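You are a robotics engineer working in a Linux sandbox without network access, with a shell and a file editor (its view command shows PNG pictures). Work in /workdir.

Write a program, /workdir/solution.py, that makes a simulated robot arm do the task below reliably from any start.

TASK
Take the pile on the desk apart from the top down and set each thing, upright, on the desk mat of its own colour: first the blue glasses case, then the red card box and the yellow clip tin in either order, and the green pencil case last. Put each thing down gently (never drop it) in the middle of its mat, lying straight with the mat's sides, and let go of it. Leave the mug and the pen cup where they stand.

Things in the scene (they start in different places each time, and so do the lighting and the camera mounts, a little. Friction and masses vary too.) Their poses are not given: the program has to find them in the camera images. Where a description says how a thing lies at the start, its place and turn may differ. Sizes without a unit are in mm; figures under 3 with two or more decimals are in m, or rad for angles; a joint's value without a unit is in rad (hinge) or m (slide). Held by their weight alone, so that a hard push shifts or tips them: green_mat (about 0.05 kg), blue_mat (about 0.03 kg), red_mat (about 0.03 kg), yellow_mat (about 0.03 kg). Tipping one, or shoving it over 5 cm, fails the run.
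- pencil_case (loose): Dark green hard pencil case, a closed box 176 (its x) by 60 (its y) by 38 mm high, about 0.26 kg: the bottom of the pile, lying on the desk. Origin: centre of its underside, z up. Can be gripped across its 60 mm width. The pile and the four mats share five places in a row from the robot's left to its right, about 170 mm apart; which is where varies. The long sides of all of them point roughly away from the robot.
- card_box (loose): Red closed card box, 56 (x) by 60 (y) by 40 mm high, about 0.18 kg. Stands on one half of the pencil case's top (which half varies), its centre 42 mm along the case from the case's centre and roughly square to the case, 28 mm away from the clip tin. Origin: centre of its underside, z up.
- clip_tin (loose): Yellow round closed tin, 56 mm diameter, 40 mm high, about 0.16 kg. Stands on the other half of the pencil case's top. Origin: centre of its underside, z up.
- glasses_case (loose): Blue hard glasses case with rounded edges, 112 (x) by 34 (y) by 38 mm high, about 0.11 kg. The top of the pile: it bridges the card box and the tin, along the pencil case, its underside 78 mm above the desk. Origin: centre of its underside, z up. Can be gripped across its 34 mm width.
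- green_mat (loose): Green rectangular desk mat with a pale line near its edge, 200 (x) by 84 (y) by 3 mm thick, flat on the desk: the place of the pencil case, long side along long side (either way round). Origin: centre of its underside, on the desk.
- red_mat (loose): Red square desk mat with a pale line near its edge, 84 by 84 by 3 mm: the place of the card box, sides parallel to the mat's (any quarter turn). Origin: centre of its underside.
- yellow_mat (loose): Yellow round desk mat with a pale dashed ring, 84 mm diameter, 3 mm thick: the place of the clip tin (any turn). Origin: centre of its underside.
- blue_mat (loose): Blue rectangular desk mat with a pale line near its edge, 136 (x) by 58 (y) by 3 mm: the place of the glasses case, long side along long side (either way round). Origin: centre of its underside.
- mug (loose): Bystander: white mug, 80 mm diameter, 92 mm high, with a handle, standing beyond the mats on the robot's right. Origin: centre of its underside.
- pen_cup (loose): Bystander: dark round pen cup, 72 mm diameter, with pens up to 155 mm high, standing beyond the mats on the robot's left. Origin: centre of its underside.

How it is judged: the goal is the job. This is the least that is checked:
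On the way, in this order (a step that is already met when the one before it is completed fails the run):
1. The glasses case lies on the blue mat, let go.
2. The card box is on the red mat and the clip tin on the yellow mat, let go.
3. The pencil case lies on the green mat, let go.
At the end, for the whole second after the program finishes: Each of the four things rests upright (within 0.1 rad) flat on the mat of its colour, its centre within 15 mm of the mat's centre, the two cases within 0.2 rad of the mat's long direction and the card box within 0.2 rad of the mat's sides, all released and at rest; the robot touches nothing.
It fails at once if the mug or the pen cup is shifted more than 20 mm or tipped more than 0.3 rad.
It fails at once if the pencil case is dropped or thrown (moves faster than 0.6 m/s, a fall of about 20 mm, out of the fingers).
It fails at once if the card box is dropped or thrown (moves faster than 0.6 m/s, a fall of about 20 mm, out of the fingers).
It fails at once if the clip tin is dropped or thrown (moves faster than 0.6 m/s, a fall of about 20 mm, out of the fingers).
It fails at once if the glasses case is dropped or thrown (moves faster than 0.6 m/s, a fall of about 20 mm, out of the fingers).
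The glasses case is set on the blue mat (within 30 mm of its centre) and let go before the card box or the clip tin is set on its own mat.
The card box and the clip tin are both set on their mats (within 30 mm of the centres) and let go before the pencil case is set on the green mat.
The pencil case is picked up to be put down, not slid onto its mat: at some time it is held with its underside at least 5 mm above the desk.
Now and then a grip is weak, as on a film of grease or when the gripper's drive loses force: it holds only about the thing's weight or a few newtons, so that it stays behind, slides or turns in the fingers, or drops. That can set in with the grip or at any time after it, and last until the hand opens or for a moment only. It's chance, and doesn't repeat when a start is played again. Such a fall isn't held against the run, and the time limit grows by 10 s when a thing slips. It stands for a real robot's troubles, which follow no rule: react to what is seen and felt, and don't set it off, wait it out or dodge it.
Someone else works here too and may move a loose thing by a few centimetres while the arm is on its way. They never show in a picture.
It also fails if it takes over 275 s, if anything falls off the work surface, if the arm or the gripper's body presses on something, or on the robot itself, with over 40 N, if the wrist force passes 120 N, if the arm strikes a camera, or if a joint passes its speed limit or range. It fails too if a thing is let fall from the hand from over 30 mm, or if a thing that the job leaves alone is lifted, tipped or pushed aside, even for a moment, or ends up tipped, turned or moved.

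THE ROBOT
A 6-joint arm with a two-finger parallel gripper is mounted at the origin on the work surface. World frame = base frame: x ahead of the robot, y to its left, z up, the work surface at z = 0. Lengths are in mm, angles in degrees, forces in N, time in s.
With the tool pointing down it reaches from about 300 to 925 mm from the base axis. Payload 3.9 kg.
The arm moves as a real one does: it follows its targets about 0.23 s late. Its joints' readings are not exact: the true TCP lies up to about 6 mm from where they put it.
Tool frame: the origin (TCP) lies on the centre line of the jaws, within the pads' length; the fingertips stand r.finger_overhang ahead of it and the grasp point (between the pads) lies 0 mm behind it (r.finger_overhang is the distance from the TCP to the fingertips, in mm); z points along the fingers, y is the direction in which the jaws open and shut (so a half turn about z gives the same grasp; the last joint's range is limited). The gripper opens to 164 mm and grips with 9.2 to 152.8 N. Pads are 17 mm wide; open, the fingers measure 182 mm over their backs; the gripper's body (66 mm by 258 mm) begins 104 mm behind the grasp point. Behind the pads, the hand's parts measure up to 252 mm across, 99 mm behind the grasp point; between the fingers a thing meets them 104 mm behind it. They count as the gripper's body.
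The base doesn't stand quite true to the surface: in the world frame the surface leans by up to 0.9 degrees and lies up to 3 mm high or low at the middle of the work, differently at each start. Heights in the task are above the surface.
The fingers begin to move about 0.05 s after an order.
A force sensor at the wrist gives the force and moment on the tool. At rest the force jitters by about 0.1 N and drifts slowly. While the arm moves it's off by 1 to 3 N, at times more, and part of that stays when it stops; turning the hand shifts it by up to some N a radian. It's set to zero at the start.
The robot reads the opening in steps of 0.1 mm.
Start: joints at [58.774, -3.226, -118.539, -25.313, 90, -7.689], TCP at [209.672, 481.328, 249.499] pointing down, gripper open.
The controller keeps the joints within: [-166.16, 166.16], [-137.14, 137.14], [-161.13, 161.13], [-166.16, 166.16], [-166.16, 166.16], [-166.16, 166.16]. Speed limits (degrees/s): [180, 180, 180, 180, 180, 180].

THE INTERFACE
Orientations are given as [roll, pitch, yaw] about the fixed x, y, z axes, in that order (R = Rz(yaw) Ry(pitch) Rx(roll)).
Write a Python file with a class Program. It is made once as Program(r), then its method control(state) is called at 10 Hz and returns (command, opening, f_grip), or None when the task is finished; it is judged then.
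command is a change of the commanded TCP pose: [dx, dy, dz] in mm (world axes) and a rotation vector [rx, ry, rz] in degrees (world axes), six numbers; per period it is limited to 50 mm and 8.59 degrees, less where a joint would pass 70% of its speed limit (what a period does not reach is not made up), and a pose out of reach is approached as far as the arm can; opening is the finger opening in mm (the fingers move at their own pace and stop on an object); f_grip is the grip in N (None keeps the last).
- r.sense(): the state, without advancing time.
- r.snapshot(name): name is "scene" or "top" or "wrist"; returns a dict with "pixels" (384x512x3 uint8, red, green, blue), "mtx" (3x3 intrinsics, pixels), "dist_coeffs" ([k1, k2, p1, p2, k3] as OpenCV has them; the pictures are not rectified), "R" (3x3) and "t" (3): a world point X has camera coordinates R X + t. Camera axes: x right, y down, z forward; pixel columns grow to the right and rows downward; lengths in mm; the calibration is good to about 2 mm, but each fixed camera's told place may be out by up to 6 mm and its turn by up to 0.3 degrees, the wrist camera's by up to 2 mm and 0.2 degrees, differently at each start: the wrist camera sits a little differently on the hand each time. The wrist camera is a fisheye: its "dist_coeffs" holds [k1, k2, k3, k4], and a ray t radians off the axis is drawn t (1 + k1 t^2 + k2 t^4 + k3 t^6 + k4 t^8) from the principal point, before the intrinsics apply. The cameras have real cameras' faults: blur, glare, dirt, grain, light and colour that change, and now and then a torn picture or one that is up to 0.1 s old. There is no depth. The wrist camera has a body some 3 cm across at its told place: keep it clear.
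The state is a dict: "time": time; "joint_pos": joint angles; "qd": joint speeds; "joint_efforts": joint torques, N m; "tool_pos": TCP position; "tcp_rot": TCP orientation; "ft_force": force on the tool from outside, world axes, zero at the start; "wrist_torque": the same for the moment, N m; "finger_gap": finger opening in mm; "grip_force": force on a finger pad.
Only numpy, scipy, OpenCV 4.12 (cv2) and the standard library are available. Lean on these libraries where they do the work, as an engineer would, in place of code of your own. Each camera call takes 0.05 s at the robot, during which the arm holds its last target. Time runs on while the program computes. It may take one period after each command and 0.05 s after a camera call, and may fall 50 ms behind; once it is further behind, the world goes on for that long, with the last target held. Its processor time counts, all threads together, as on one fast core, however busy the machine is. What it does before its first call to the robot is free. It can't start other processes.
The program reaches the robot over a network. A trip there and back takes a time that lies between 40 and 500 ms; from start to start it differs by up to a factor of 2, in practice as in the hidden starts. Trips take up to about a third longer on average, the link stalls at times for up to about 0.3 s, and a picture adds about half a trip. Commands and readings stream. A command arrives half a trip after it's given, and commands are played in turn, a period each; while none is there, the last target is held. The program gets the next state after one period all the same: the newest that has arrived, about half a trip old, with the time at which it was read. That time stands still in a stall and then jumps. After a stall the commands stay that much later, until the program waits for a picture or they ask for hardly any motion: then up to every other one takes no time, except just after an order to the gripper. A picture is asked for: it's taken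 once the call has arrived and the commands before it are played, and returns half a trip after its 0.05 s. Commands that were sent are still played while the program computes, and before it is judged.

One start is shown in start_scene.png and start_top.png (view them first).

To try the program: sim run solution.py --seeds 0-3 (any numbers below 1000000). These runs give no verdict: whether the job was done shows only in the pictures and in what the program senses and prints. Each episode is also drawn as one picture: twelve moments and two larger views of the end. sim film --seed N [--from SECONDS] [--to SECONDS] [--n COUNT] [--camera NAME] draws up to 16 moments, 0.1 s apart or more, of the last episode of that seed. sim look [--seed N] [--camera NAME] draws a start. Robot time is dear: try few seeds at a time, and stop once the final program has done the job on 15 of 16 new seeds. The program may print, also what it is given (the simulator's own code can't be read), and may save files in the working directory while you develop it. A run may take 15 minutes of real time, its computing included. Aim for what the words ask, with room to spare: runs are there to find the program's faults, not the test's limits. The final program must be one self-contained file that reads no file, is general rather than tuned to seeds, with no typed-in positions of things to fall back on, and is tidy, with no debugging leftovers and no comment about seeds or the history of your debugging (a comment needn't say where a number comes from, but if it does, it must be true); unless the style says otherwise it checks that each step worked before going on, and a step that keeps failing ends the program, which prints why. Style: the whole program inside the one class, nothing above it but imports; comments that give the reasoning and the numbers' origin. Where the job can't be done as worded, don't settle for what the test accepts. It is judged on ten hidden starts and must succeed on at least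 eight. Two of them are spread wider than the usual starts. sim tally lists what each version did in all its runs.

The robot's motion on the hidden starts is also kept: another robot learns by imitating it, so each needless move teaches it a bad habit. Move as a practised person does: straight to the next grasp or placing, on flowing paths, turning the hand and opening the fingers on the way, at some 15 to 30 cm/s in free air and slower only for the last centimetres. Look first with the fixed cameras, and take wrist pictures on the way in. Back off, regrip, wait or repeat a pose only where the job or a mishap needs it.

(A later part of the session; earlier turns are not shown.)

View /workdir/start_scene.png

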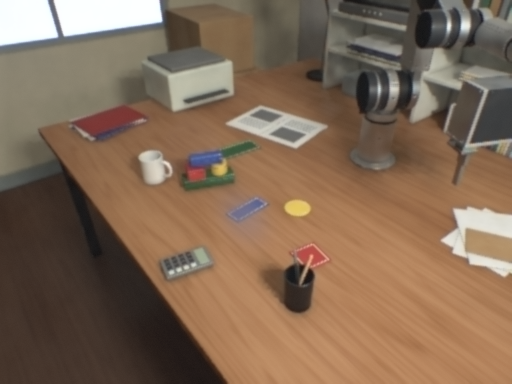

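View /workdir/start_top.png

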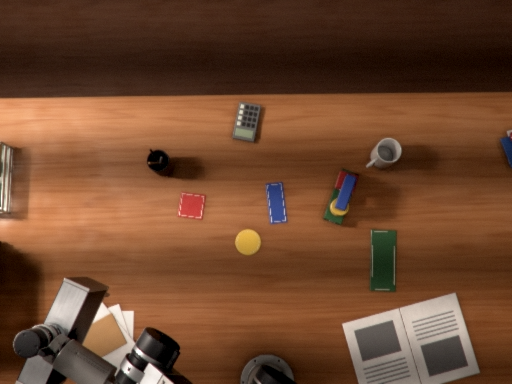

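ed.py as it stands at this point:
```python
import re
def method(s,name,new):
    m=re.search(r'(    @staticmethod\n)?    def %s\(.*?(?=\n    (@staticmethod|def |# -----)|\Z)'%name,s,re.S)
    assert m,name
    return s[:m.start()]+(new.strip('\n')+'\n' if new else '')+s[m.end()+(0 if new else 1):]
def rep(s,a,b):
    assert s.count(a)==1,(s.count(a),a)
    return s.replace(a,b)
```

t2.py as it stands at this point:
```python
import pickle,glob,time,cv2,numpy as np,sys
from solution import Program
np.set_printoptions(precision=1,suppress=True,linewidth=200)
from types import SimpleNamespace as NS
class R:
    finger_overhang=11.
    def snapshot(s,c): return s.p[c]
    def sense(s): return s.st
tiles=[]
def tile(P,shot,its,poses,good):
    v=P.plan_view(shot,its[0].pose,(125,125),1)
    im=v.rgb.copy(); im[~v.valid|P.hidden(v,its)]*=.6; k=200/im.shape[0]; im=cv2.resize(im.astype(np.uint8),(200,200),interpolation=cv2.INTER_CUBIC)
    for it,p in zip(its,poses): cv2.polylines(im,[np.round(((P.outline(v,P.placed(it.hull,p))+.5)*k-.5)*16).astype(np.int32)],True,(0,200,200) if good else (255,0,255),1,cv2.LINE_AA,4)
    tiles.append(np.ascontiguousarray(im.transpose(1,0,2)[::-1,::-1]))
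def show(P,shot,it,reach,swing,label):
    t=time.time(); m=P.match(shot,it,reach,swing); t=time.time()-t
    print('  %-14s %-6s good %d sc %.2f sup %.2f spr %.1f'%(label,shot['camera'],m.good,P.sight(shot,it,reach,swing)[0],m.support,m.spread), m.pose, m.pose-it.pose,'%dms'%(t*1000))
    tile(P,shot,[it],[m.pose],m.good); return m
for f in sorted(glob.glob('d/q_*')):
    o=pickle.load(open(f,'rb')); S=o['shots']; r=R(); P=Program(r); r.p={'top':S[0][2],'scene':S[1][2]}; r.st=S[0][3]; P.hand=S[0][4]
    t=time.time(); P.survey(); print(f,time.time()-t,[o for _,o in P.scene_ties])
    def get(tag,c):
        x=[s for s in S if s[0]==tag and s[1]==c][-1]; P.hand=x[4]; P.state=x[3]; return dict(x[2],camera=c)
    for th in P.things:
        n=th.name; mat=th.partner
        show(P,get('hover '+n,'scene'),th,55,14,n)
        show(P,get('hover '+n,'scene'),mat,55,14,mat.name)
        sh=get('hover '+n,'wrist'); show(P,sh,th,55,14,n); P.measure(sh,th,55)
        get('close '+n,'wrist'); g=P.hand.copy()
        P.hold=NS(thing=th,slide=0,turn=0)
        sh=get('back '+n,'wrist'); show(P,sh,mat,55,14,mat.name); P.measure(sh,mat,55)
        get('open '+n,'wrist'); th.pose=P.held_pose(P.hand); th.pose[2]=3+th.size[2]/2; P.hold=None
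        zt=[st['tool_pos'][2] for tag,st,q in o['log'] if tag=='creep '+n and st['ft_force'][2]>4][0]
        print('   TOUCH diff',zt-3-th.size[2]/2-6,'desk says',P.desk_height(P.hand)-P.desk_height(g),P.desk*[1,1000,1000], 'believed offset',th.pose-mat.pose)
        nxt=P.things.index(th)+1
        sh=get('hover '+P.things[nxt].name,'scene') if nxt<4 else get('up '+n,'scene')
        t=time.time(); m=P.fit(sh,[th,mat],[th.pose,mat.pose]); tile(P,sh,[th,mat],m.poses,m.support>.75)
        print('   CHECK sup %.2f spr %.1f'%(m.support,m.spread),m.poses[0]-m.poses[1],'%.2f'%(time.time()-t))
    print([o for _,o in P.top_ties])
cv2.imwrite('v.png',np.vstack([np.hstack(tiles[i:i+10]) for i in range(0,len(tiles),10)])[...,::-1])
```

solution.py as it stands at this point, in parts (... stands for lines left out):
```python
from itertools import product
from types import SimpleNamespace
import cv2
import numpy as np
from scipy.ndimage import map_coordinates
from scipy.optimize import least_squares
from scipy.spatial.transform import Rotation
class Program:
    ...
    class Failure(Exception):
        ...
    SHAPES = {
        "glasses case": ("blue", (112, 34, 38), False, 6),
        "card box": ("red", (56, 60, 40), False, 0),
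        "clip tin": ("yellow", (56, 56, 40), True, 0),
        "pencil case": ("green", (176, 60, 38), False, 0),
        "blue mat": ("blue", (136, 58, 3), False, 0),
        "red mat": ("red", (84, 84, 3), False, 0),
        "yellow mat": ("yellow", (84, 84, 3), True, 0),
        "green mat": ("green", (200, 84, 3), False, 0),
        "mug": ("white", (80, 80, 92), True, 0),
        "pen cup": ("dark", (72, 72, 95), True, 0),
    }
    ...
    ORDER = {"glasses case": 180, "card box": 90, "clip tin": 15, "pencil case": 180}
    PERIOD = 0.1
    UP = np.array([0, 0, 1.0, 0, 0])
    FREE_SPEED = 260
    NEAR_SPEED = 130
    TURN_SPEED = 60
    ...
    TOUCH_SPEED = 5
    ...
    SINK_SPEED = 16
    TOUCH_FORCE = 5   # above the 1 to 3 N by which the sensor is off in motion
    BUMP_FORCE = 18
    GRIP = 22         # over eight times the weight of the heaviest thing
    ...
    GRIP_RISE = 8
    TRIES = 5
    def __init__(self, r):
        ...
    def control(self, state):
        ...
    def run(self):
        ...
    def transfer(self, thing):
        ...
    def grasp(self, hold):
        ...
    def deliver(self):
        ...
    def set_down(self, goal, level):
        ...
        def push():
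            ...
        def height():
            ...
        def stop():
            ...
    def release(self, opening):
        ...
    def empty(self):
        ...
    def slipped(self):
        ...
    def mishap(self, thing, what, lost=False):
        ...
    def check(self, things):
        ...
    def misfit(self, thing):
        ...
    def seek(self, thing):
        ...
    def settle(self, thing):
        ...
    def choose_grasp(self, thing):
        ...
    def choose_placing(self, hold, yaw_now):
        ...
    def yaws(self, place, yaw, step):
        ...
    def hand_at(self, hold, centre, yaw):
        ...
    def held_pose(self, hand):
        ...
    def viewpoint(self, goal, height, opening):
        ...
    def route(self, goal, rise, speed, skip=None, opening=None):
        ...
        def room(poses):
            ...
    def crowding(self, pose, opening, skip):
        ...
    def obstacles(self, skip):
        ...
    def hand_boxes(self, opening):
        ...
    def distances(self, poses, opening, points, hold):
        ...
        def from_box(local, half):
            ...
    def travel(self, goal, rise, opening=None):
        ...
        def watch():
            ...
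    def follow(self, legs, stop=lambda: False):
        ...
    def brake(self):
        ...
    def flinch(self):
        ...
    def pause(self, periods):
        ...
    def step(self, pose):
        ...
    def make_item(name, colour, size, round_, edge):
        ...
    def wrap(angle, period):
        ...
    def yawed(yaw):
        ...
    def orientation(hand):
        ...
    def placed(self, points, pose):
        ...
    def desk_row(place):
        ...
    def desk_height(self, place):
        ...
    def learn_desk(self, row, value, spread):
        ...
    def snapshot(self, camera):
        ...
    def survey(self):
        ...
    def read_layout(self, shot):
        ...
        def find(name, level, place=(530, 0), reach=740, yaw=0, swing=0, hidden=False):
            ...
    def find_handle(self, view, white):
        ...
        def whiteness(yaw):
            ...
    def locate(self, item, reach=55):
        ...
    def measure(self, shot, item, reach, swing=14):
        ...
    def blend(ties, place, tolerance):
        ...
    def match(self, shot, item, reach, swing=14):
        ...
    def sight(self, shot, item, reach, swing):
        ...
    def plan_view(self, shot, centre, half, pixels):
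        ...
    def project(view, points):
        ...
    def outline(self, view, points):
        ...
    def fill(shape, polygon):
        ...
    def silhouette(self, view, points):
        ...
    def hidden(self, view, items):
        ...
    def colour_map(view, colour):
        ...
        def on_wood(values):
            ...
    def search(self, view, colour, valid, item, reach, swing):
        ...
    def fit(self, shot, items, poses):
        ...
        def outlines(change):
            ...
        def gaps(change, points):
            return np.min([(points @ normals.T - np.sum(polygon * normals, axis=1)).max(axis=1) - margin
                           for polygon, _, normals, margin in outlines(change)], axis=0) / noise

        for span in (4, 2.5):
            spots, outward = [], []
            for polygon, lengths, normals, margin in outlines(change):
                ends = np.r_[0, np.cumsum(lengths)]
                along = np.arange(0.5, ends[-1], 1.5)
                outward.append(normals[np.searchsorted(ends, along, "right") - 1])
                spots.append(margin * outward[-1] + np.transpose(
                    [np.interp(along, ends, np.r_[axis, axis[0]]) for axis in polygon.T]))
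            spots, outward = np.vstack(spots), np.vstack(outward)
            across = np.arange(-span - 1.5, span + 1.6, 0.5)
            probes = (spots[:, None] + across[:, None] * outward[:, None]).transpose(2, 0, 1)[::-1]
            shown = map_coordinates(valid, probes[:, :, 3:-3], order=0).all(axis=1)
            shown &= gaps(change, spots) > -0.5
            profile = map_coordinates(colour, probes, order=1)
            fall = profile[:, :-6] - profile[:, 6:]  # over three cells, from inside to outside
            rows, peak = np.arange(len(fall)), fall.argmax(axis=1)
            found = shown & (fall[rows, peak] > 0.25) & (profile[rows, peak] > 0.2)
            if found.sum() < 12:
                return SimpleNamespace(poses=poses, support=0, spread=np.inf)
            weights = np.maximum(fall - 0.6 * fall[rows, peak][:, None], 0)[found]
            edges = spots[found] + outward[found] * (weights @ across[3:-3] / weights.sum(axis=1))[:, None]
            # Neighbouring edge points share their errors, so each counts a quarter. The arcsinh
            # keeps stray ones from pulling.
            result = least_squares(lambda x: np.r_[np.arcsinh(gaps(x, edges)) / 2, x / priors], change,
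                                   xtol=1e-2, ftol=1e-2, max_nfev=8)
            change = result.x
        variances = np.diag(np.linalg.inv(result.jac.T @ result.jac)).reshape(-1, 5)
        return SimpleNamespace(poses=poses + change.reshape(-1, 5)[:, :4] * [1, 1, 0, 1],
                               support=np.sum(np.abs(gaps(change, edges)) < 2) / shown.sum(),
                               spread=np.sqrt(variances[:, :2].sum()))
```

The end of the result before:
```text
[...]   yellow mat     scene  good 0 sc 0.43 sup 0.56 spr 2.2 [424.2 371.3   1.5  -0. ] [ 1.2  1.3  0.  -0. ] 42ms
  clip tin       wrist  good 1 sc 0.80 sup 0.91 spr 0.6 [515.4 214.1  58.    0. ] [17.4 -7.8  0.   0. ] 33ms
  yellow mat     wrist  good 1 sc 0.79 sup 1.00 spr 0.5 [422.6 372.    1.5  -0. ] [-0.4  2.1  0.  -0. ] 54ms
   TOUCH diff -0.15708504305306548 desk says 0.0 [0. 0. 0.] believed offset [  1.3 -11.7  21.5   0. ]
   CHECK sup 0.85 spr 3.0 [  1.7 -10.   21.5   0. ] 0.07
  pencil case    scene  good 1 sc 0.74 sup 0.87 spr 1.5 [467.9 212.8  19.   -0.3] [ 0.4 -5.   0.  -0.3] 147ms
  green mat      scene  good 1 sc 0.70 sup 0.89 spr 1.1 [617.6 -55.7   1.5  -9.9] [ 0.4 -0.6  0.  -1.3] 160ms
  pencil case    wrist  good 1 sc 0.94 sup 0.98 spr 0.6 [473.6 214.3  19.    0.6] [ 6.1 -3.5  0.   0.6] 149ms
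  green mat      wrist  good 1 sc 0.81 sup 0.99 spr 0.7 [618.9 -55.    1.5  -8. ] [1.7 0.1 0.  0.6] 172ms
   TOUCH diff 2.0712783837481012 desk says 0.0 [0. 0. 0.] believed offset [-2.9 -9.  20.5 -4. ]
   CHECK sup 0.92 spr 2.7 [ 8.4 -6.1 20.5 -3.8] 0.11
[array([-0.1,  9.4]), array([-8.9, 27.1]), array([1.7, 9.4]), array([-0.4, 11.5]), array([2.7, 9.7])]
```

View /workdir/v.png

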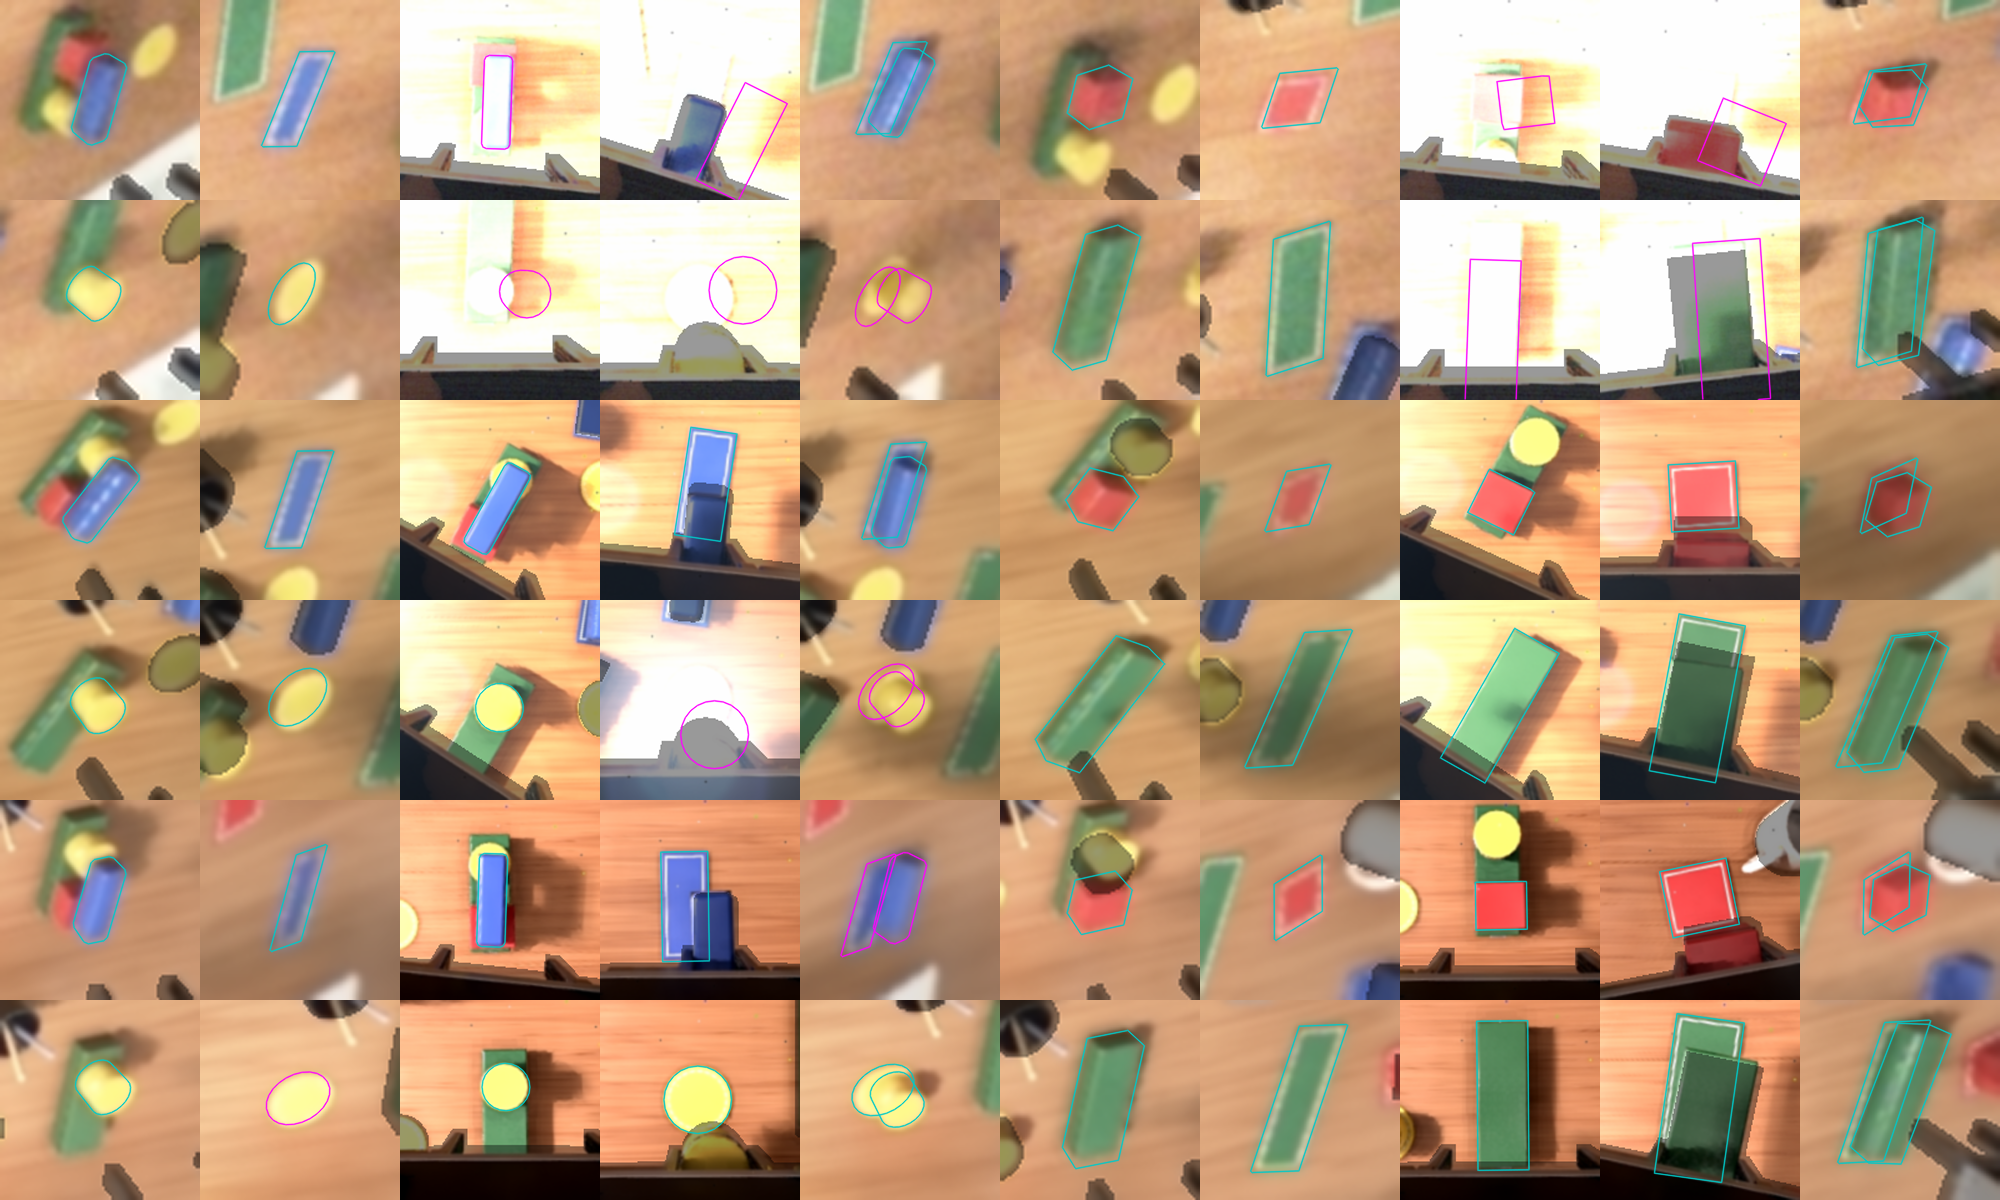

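```bash
cd /workdir; cp solution.py s_bak.py; python3 - <<'E'
from ed import *
s=open('solution.py').read()
s=rep(s,"spread=np.sqrt(variances[:, :2].sum()))","spread=np.sqrt(variances[:, :2].sum()), margins=change[4::5])")
s=rep(s,"support=0, spread=np.inf)","support=0, spread=np.inf, margins=0)")
open('solution.py','w').write(s)
t=open('t2.py').read()
t=t.replace("m.pose-it.pose,","m.pose-it.pose,m.margins,").replace("m.poses[0]-m.poses[1],","m.poses[0]-m.poses[1],m.margins,'ERR',(m.poses[0]-m.poses[1]-th.pose+mat.pose)[[0,1,3]],")
open('t2.py','w').write(t)
E
cp solution.py s0.py
OMP_NUM_THREADS=1 python3 t2.py | grep -E "CHECK|scene" | cut -c1-150 >a.txt
python3 - <<'E'
from ed import *
s=open('s0.py').read()
s=rep(s,'''            edges = spots[found] + outward[found] * (weights @ across[3:-3] / weights.sum(axis=1))[:, None]
''','''            outward = outward[found]
            edges = spots[found] + outward * (weights @ across[3:-3] / weights.sum(axis=1))[:, None]
            if not wrist:
                # Blur mixes the raw colours evenly, unlike the colour map: the edge is where the mix is half and half.
                across = np.linspace(-3, 3, 13)
                probes = (edges[:, None] + across[:, None] * outward[:, None]).astype(np.float32)
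                rgb = cv2.remap(view.rgb, probes, None, cv2.INTER_LINEAR)
                rgb -= 0.7*rgb.mean(axis=2, keepdims=True)
                contrast = rgb[:, :1] - rgb[:, -1:]
                share = np.sum((rgb - rgb[:, -1:]) * contrast, axis=2) / (np.sum(contrast ** 2, axis=2) + 1)
                edges += outward * (np.clip(share, 0, 1).mean(axis=1, keepdims=True) - 0.5) * 6.5
''')
open('solution.py','w').write(s)
E
OMP_NUM_THREADS=1 python3 t2.py | grep -E "CHECK|scene" | cut -c1-150 >b.txt; cat a.txt; echo; cat b.txt
```

```text
  glasses case   scene  good 1 sc 0.71 sup 1.00 spr 1.9 [ 488.4 -194.2   97.     0.2] [0.6 0.6 0.  2.4] [-1.4] 135ms
  blue mat       scene  good 1 sc 0.59 sup 0.84 spr 1.4 [527.   39.2   1.5 -12. ] [-0.2  0.7  0.   0.7] [-1.6] 147ms
   CHECK sup 0.86 spr 3.5 [ 7.4  1.9 20.5 -4.6] [-0.7 -1.1] ERR [10.6  0.3  0.6] 0.12
  card box       scene  good 1 sc 0.79 sup 1.00 spr 1.7 [ 531.5 -192.2   58.    -0.1] [ 3.  -0.2  0.  -0.1] [-0.5] 135ms
  red mat        scene  good 1 sc 0.65 sup 0.81 spr 1.3 [445.3 245.    1.5  -6.4] [ 0.9 -1.4  0.   1.8] [-1.3] 166ms
   CHECK sup 0.84 spr 3.3 [12.5  9.5 21.5 -4.8] [ 0.  -0.5] ERR [ 9.1 11.7 -2.9] 0.09
  clip tin       scene  good 1 sc 0.51 sup 0.88 spr 2.1 [ 446.5 -186.    58.     0. ] [12.6 14.5  0.   0. ] [1.3] 29ms
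  yellow mat     scene  good 1 sc 0.35 sup 0.73 spr 3.3 [ 450.4 -417.9    1.5   -0. ] [11.1 17.2  0.   0. ] [0.7] 40ms
   CHECK sup 0.61 spr 7.9 [  7.  -24.5  21.5   0. ] [ 0.2 -0.6] ERR [  6.3 -23.3  -0. ] 0.13
  pencil case    scene  good 1 sc 0.72 sup 0.98 spr 1.5 [ 487.  -189.3   19.    -1.5] [5.8 7.  0.  5.5] [-1.8] 128ms
  green mat      scene  good 1 sc 0.74 sup 0.86 spr 0.9 [655.6 151.4   1.5   7.5] [0.3 1.1 0.  1.9] [-1.8] 162ms
   CHECK sup 0.83 spr 3.5 [13.3  4.6 20.5 -2.6] [ 0.1 -0.9] ERR [12.4  6.9 -2.9] 0.12
  glasses case   scene  good 1 sc 0.74 sup 0.94 spr 1.2 [476.  272.2  97.  -28.6] [-0.8 -2.1  0.   0.6] [-1.5] 134ms
  blue mat       scene  good 1 sc 0.58 sup 0.82 spr 1.2 [640.4 108.9   1.5  -9.8] [-1.  -0.9  0.  -1.2] [-2.1] 134ms
   CHECK sup 0.86 spr 3.1 [-3.1  7.8 20.5  2. ] [-0.8 -1.4] ERR [ 3.3  4.4 -0.5] 0.07
  card box       scene  good 1 sc 0.83 sup 1.00 spr 1.1 [430.2 296.9  58.  -27. ] [-0.1 -3.3  0.  -6. ] [-0.8] 83ms
  red mat        scene  good 1 sc 0.64 sup 0.83 spr 2.1 [ 441.5 -302.2    1.5   -8.2] [ 1.2  1.6  0.  -8.1] [-1.3] 95ms
   CHECK sup 0.84 spr 5.3 [ 2.2  7.4 21.5 -7. ] [-0.9 -0.2] ERR [-1.7  6.7 -3.8] 0.08
  clip tin       scene  good 1 sc 0.61 sup 0.89 spr 1.3 [499.6 257.4  58.  -21. ] [-9.5  0.7  0.  -0. ] [1.1] 31ms
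  yellow mat     scene  good 1 sc 0.49 sup 0.83 spr 1.7 [493.   98.3   1.5  -0. ] [ 3.   2.4  0.  -0. ] [-0.6] 35ms
   CHECK sup 0.61 spr 4.4 [ 3.9 -0.1 21.5  0. ] [ 0.4 -1.6] ERR [-2.1 -0.2 -0. ] 0.07
  pencil case    scene  good 1 sc 0.80 sup 0.99 spr 0.9 [463.7 278.1  19.  -30.1] [-6.1 -0.4  0.  -2.1] [-1.9] 160ms
  green mat      scene  good 1 sc 0.65 sup 0.83 spr 1.5 [419.7 -85.5   1.5 -12.1] [-0.1  0.1  0.  -1. ] [-2.] 144ms
   CHECK sup 0.84 spr 4.1 [11.5  4.  20.5  0.6] [-1.8 -1.5] ERR [1.  5.2 2. ] 0.11
  glasses case   scene  good 1 sc 0.72 sup 0.86 spr 1.5 [468.9 204.7  97.   -2.1] [-0.6 -0.4  0.  -0.6] [-1.4] 101ms
  blue mat       scene  good 1 sc 0.44 sup 0.73 spr 3.5 [ 432.3 -440.     1.5   -0.7] [ 0.6 -0.3  0.  -1.2] [-1.1] 123ms
   CHECK sup 0.65 spr 4.3 [ 13.6 -34.5  20.5   2.9] [-1.  -1.4] ERR [ 4.5 -6.7  4. ] 0.08
  card box       scene  good 1 sc 0.80 sup 1.00 spr 1.5 [431.6 212.1  58.    0.4] [-5.3 -1.1  0.   0.4] [-0.8] 128ms
  red mat        scene  good 1 sc 0.68 sup 0.79 spr 1.9 [ 622.1 -242.1    1.5   16.1] [1.5 1.2 0.  4.1] [-1.8] 120ms
   CHECK sup 0.82 spr 4.5 [ 5.   1.6 21.5 -6.3] [ 0.1 -0.7] ERR [ 7.4 10.5 -4.6] 0.08
  clip tin       scene  good 1 sc 0.55 sup 0.85 spr 1.4 [517.2 221.1  58.   -0. ] [19.3 -0.9  0.  -0. ] [1.2] 34ms
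  yellow mat     scene  good 0 sc 0.43 sup 0.56 spr 2.2 [424.2 371.3   1.5  -0. ] [ 1.2  1.3  0.  -0. ] [0.5] 41ms
   CHECK sup 0.85 spr 3.0 [  1.7 -10.   21.5   0. ] [ 0.5 -1. ] ERR [0.4 1.7 0. ] 0.07
  pencil case    scene  good 1 sc 0.74 sup 0.87 spr 1.5 [467.9 212.8  19.   -0.3] [ 0.4 -5.   0.  -0.3] [-1.8] 153ms
  green mat      scene  good 1 sc 0.70 sup 0.89 spr 1.1 [617.6 -55.7   1.5  -9.9] [ 0.4 -0.6  0.  -1.3] [-2.] 171ms
   CHECK sup 0.92 spr 2.7 [ 8.4 -6.1 20.5 -3.8] [-1.4 -1.7] ERR [11.2  2.9  0.2] 0.09

  glasses case   scene  good 1 sc 0.70 sup 1.00 spr 1.9 [ 488.3 -193.8   97.     0.1] [0.5 0.5 0.  2.3] [-1.2] 113ms
  blue mat       scene  good 1 sc 0.59 sup 0.82 spr 1.4 [526.9  38.8   1.5 -12. ] [-0.3  0.5  0.   1. ] [-1.5] 132ms
   CHECK sup 0.84 spr 3.7 [ 7.   1.5 20.5 -4.4] [-0.8 -0.9] ERR [10.2 -0.3  0.5] 0.09
  card box       scene  good 1 sc 0.79 sup 0.97 spr 1.8 [ 532.2 -191.1   58.    -0.3] [ 3.7  0.9  0.  -0.3] [-0.6] 114ms
  red mat        scene  good 1 sc 0.65 sup 0.79 spr 1.4 [445.8 244.8   1.5  -6.3] [ 1.  -2.1  0.   1.8] [-1.4] 137ms
   CHECK sup 0.80 spr 3.2 [10.2 10.9 21.5 -5.5] [-0.1 -0.5] ERR [ 7.2 13.6 -3.6] 0.08
  clip tin       scene  good 1 sc 0.51 sup 0.92 spr 2.0 [ 447.6 -186.    58.     0. ] [13.8 14.6  0.   0. ] [0.5] 20ms
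  yellow mat     scene  good 1 sc 0.35 sup 0.78 spr 3.0 [ 443.2 -431.6    1.5   -0. ] [ 3.9  2.8  0.  -0. ] [0.4] 27ms
   CHECK sup 0.69 spr 7.3 [  9.9 -16.9  21.5   0. ] [-0.2 -1. ] ERR [  9.3 -14.8   0. ] 0.09
  pencil case    scene  good 1 sc 0.72 sup 0.96 spr 1.5 [ 487.1 -189.1   19.    -1.5] [5.9 7.2 0.  5.5] [-1.6] 137ms
  green mat      scene  good 1 sc 0.74 sup 0.86 spr 0.9 [656.1 152.    1.5   5.7] [0.7 1.6 0.  0.1] [-1.9] 161ms
   CHECK sup 0.83 spr 3.8 [11.5  3.3 20.5 -3.2] [ 0.  -1.2] ERR [10.8  5.6 -3.5] 0.11
  glasses case   scene  good 1 sc 0.74 sup 0.95 spr 1.2 [475.6 273.8  97.  -28.3] [-1.3 -1.3  0.   1. ] [-1.3] 148ms
  blue mat       scene  good 1 sc 0.58 sup 0.83 spr 1.2 [640.  109.9   1.5  -9.8] [-1.2  0.   0.  -1.1] [-1.9] 143ms
   CHECK sup 0.85 spr 3.0 [-4.3  7.6 20.5  1.5] [-0.9 -1.1] ERR [ 2.1  4.1 -1. ] 0.10
  card box       scene  good 1 sc 0.84 sup 1.00 spr 1.1 [430.  297.6  58.  -26.8] [-0.3 -1.9  0.  -5.8] [-0.8] 94ms
  red mat        scene  good 1 sc 0.64 sup 0.78 spr 2.2 [ 441.  -303.2    1.5    0.5] [ 0.7  1.7  0.  -1.3] [-1.5] 109ms
   CHECK sup 0.82 spr 5.5 [ 2.4  8.2 21.5 -7.6] [-0.8 -0.2] ERR [-1.5  7.4 -4.1] 0.10
  clip tin       scene  good 1 sc 0.62 sup 0.97 spr 1.2 [500.1 258.3  58.  -21. ] [-8.9  2.3  0.  -0. ] [0.4] 31ms
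  yellow mat     scene  good 1 sc 0.49 sup 0.92 spr 1.4 [489.5  98.1   1.5  -0. ] [0.8 1.4 0.  0. ] [-1.1] 45ms
   CHECK sup 0.71 spr 4.4 [ 2.9  5.8 21.5  0. ] [-0.4 -0.5] ERR [-4.3  6.4  0. ] 0.09
  pencil case    scene  good 1 sc 0.80 sup 0.95 spr 1.0 [463.1 278.8  19.  -30.1] [-6.5  1.1  0.  -2.1] [-1.7] 193ms
  green mat      scene  good 1 sc 0.65 sup 0.86 spr 1.5 [419.5 -85.7   1.5 -11.9] [-0.   0.4  0.  -1.2] [-1.9] 159ms
   CHECK sup 0.83 spr 4.2 [12.   4.7 20.5 -0.1] [-1.5 -1.3] ERR [1.4 6.  1.4] 0.09
  glasses case   scene  good 1 sc 0.72 sup 0.88 spr 1.6 [469.3 205.6  97.   -1.9] [-0.5 -0.1  0.  -0.4] [-1.3] 91ms
  blue mat       scene  good 1 sc 0.43 sup 0.72 spr 3.6 [ 431.6 -439.7    1.5   -1.7] [-0.2  0.1  0.  -2.5] [-0.9] 113ms
   CHECK sup 0.63 spr 4.3 [ 14.6 -34.4  20.5   2.8] [-1.  -1.3] ERR [ 5.6 -6.7  3.8] 0.08
  card box       scene  good 1 sc 0.81 sup 1.00 spr 1.5 [432.5 212.6  58.    0.5] [-4.2  0.2  0.   0.5] [-0.8] 127ms
  red mat        scene  good 1 sc 0.67 sup 0.75 spr 2.0 [ 617.8 -241.2    1.5   15.9] [-1.3  0.7  0.   4.5] [-2.3] 124ms
   CHECK sup 0.86 spr 4.4 [ 3.9  4.9 21.5 -9.1] [ 0.  -0.7] ERR [ 6.3 13.7 -7.5] 0.09
  clip tin       scene  good 1 sc 0.55 sup 0.94 spr 1.2 [516.  218.6  58.   -0. ] [18.3 -2.7  0.  -0. ] [0.9] 35ms
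  yellow mat     scene  good 1 sc 0.43 sup 0.63 spr 1.7 [424.5 370.6   1.5  -0. ] [ 0.9  0.8  0.  -0. ] [0.2] 36ms
   CHECK sup 0.93 spr 2.8 [ 2.7 -8.5 21.5  0. ] [ 0.3 -0.7] ERR [ 1.4  3.2 -0. ] 0.08
  pencil case    scene  good 1 sc 0.74 sup 0.81 spr 1.5 [467.5 213.1  19.   -0.2] [ 0.4 -4.   0.  -0.2] [-1.6] 156ms
  green mat      scene  good 1 sc 0.70 sup 0.89 spr 1.1 [618.3 -57.    1.5 -10.1] [ 0.4 -0.1  0.  -1.6] [-2.1] 149ms
   CHECK sup 0.90 spr 2.8 [ 7.5 -5.6 20.5 -4.3] [-1.5 -1.7] ERR [10.4  3.4 -0.2] 0.10
```

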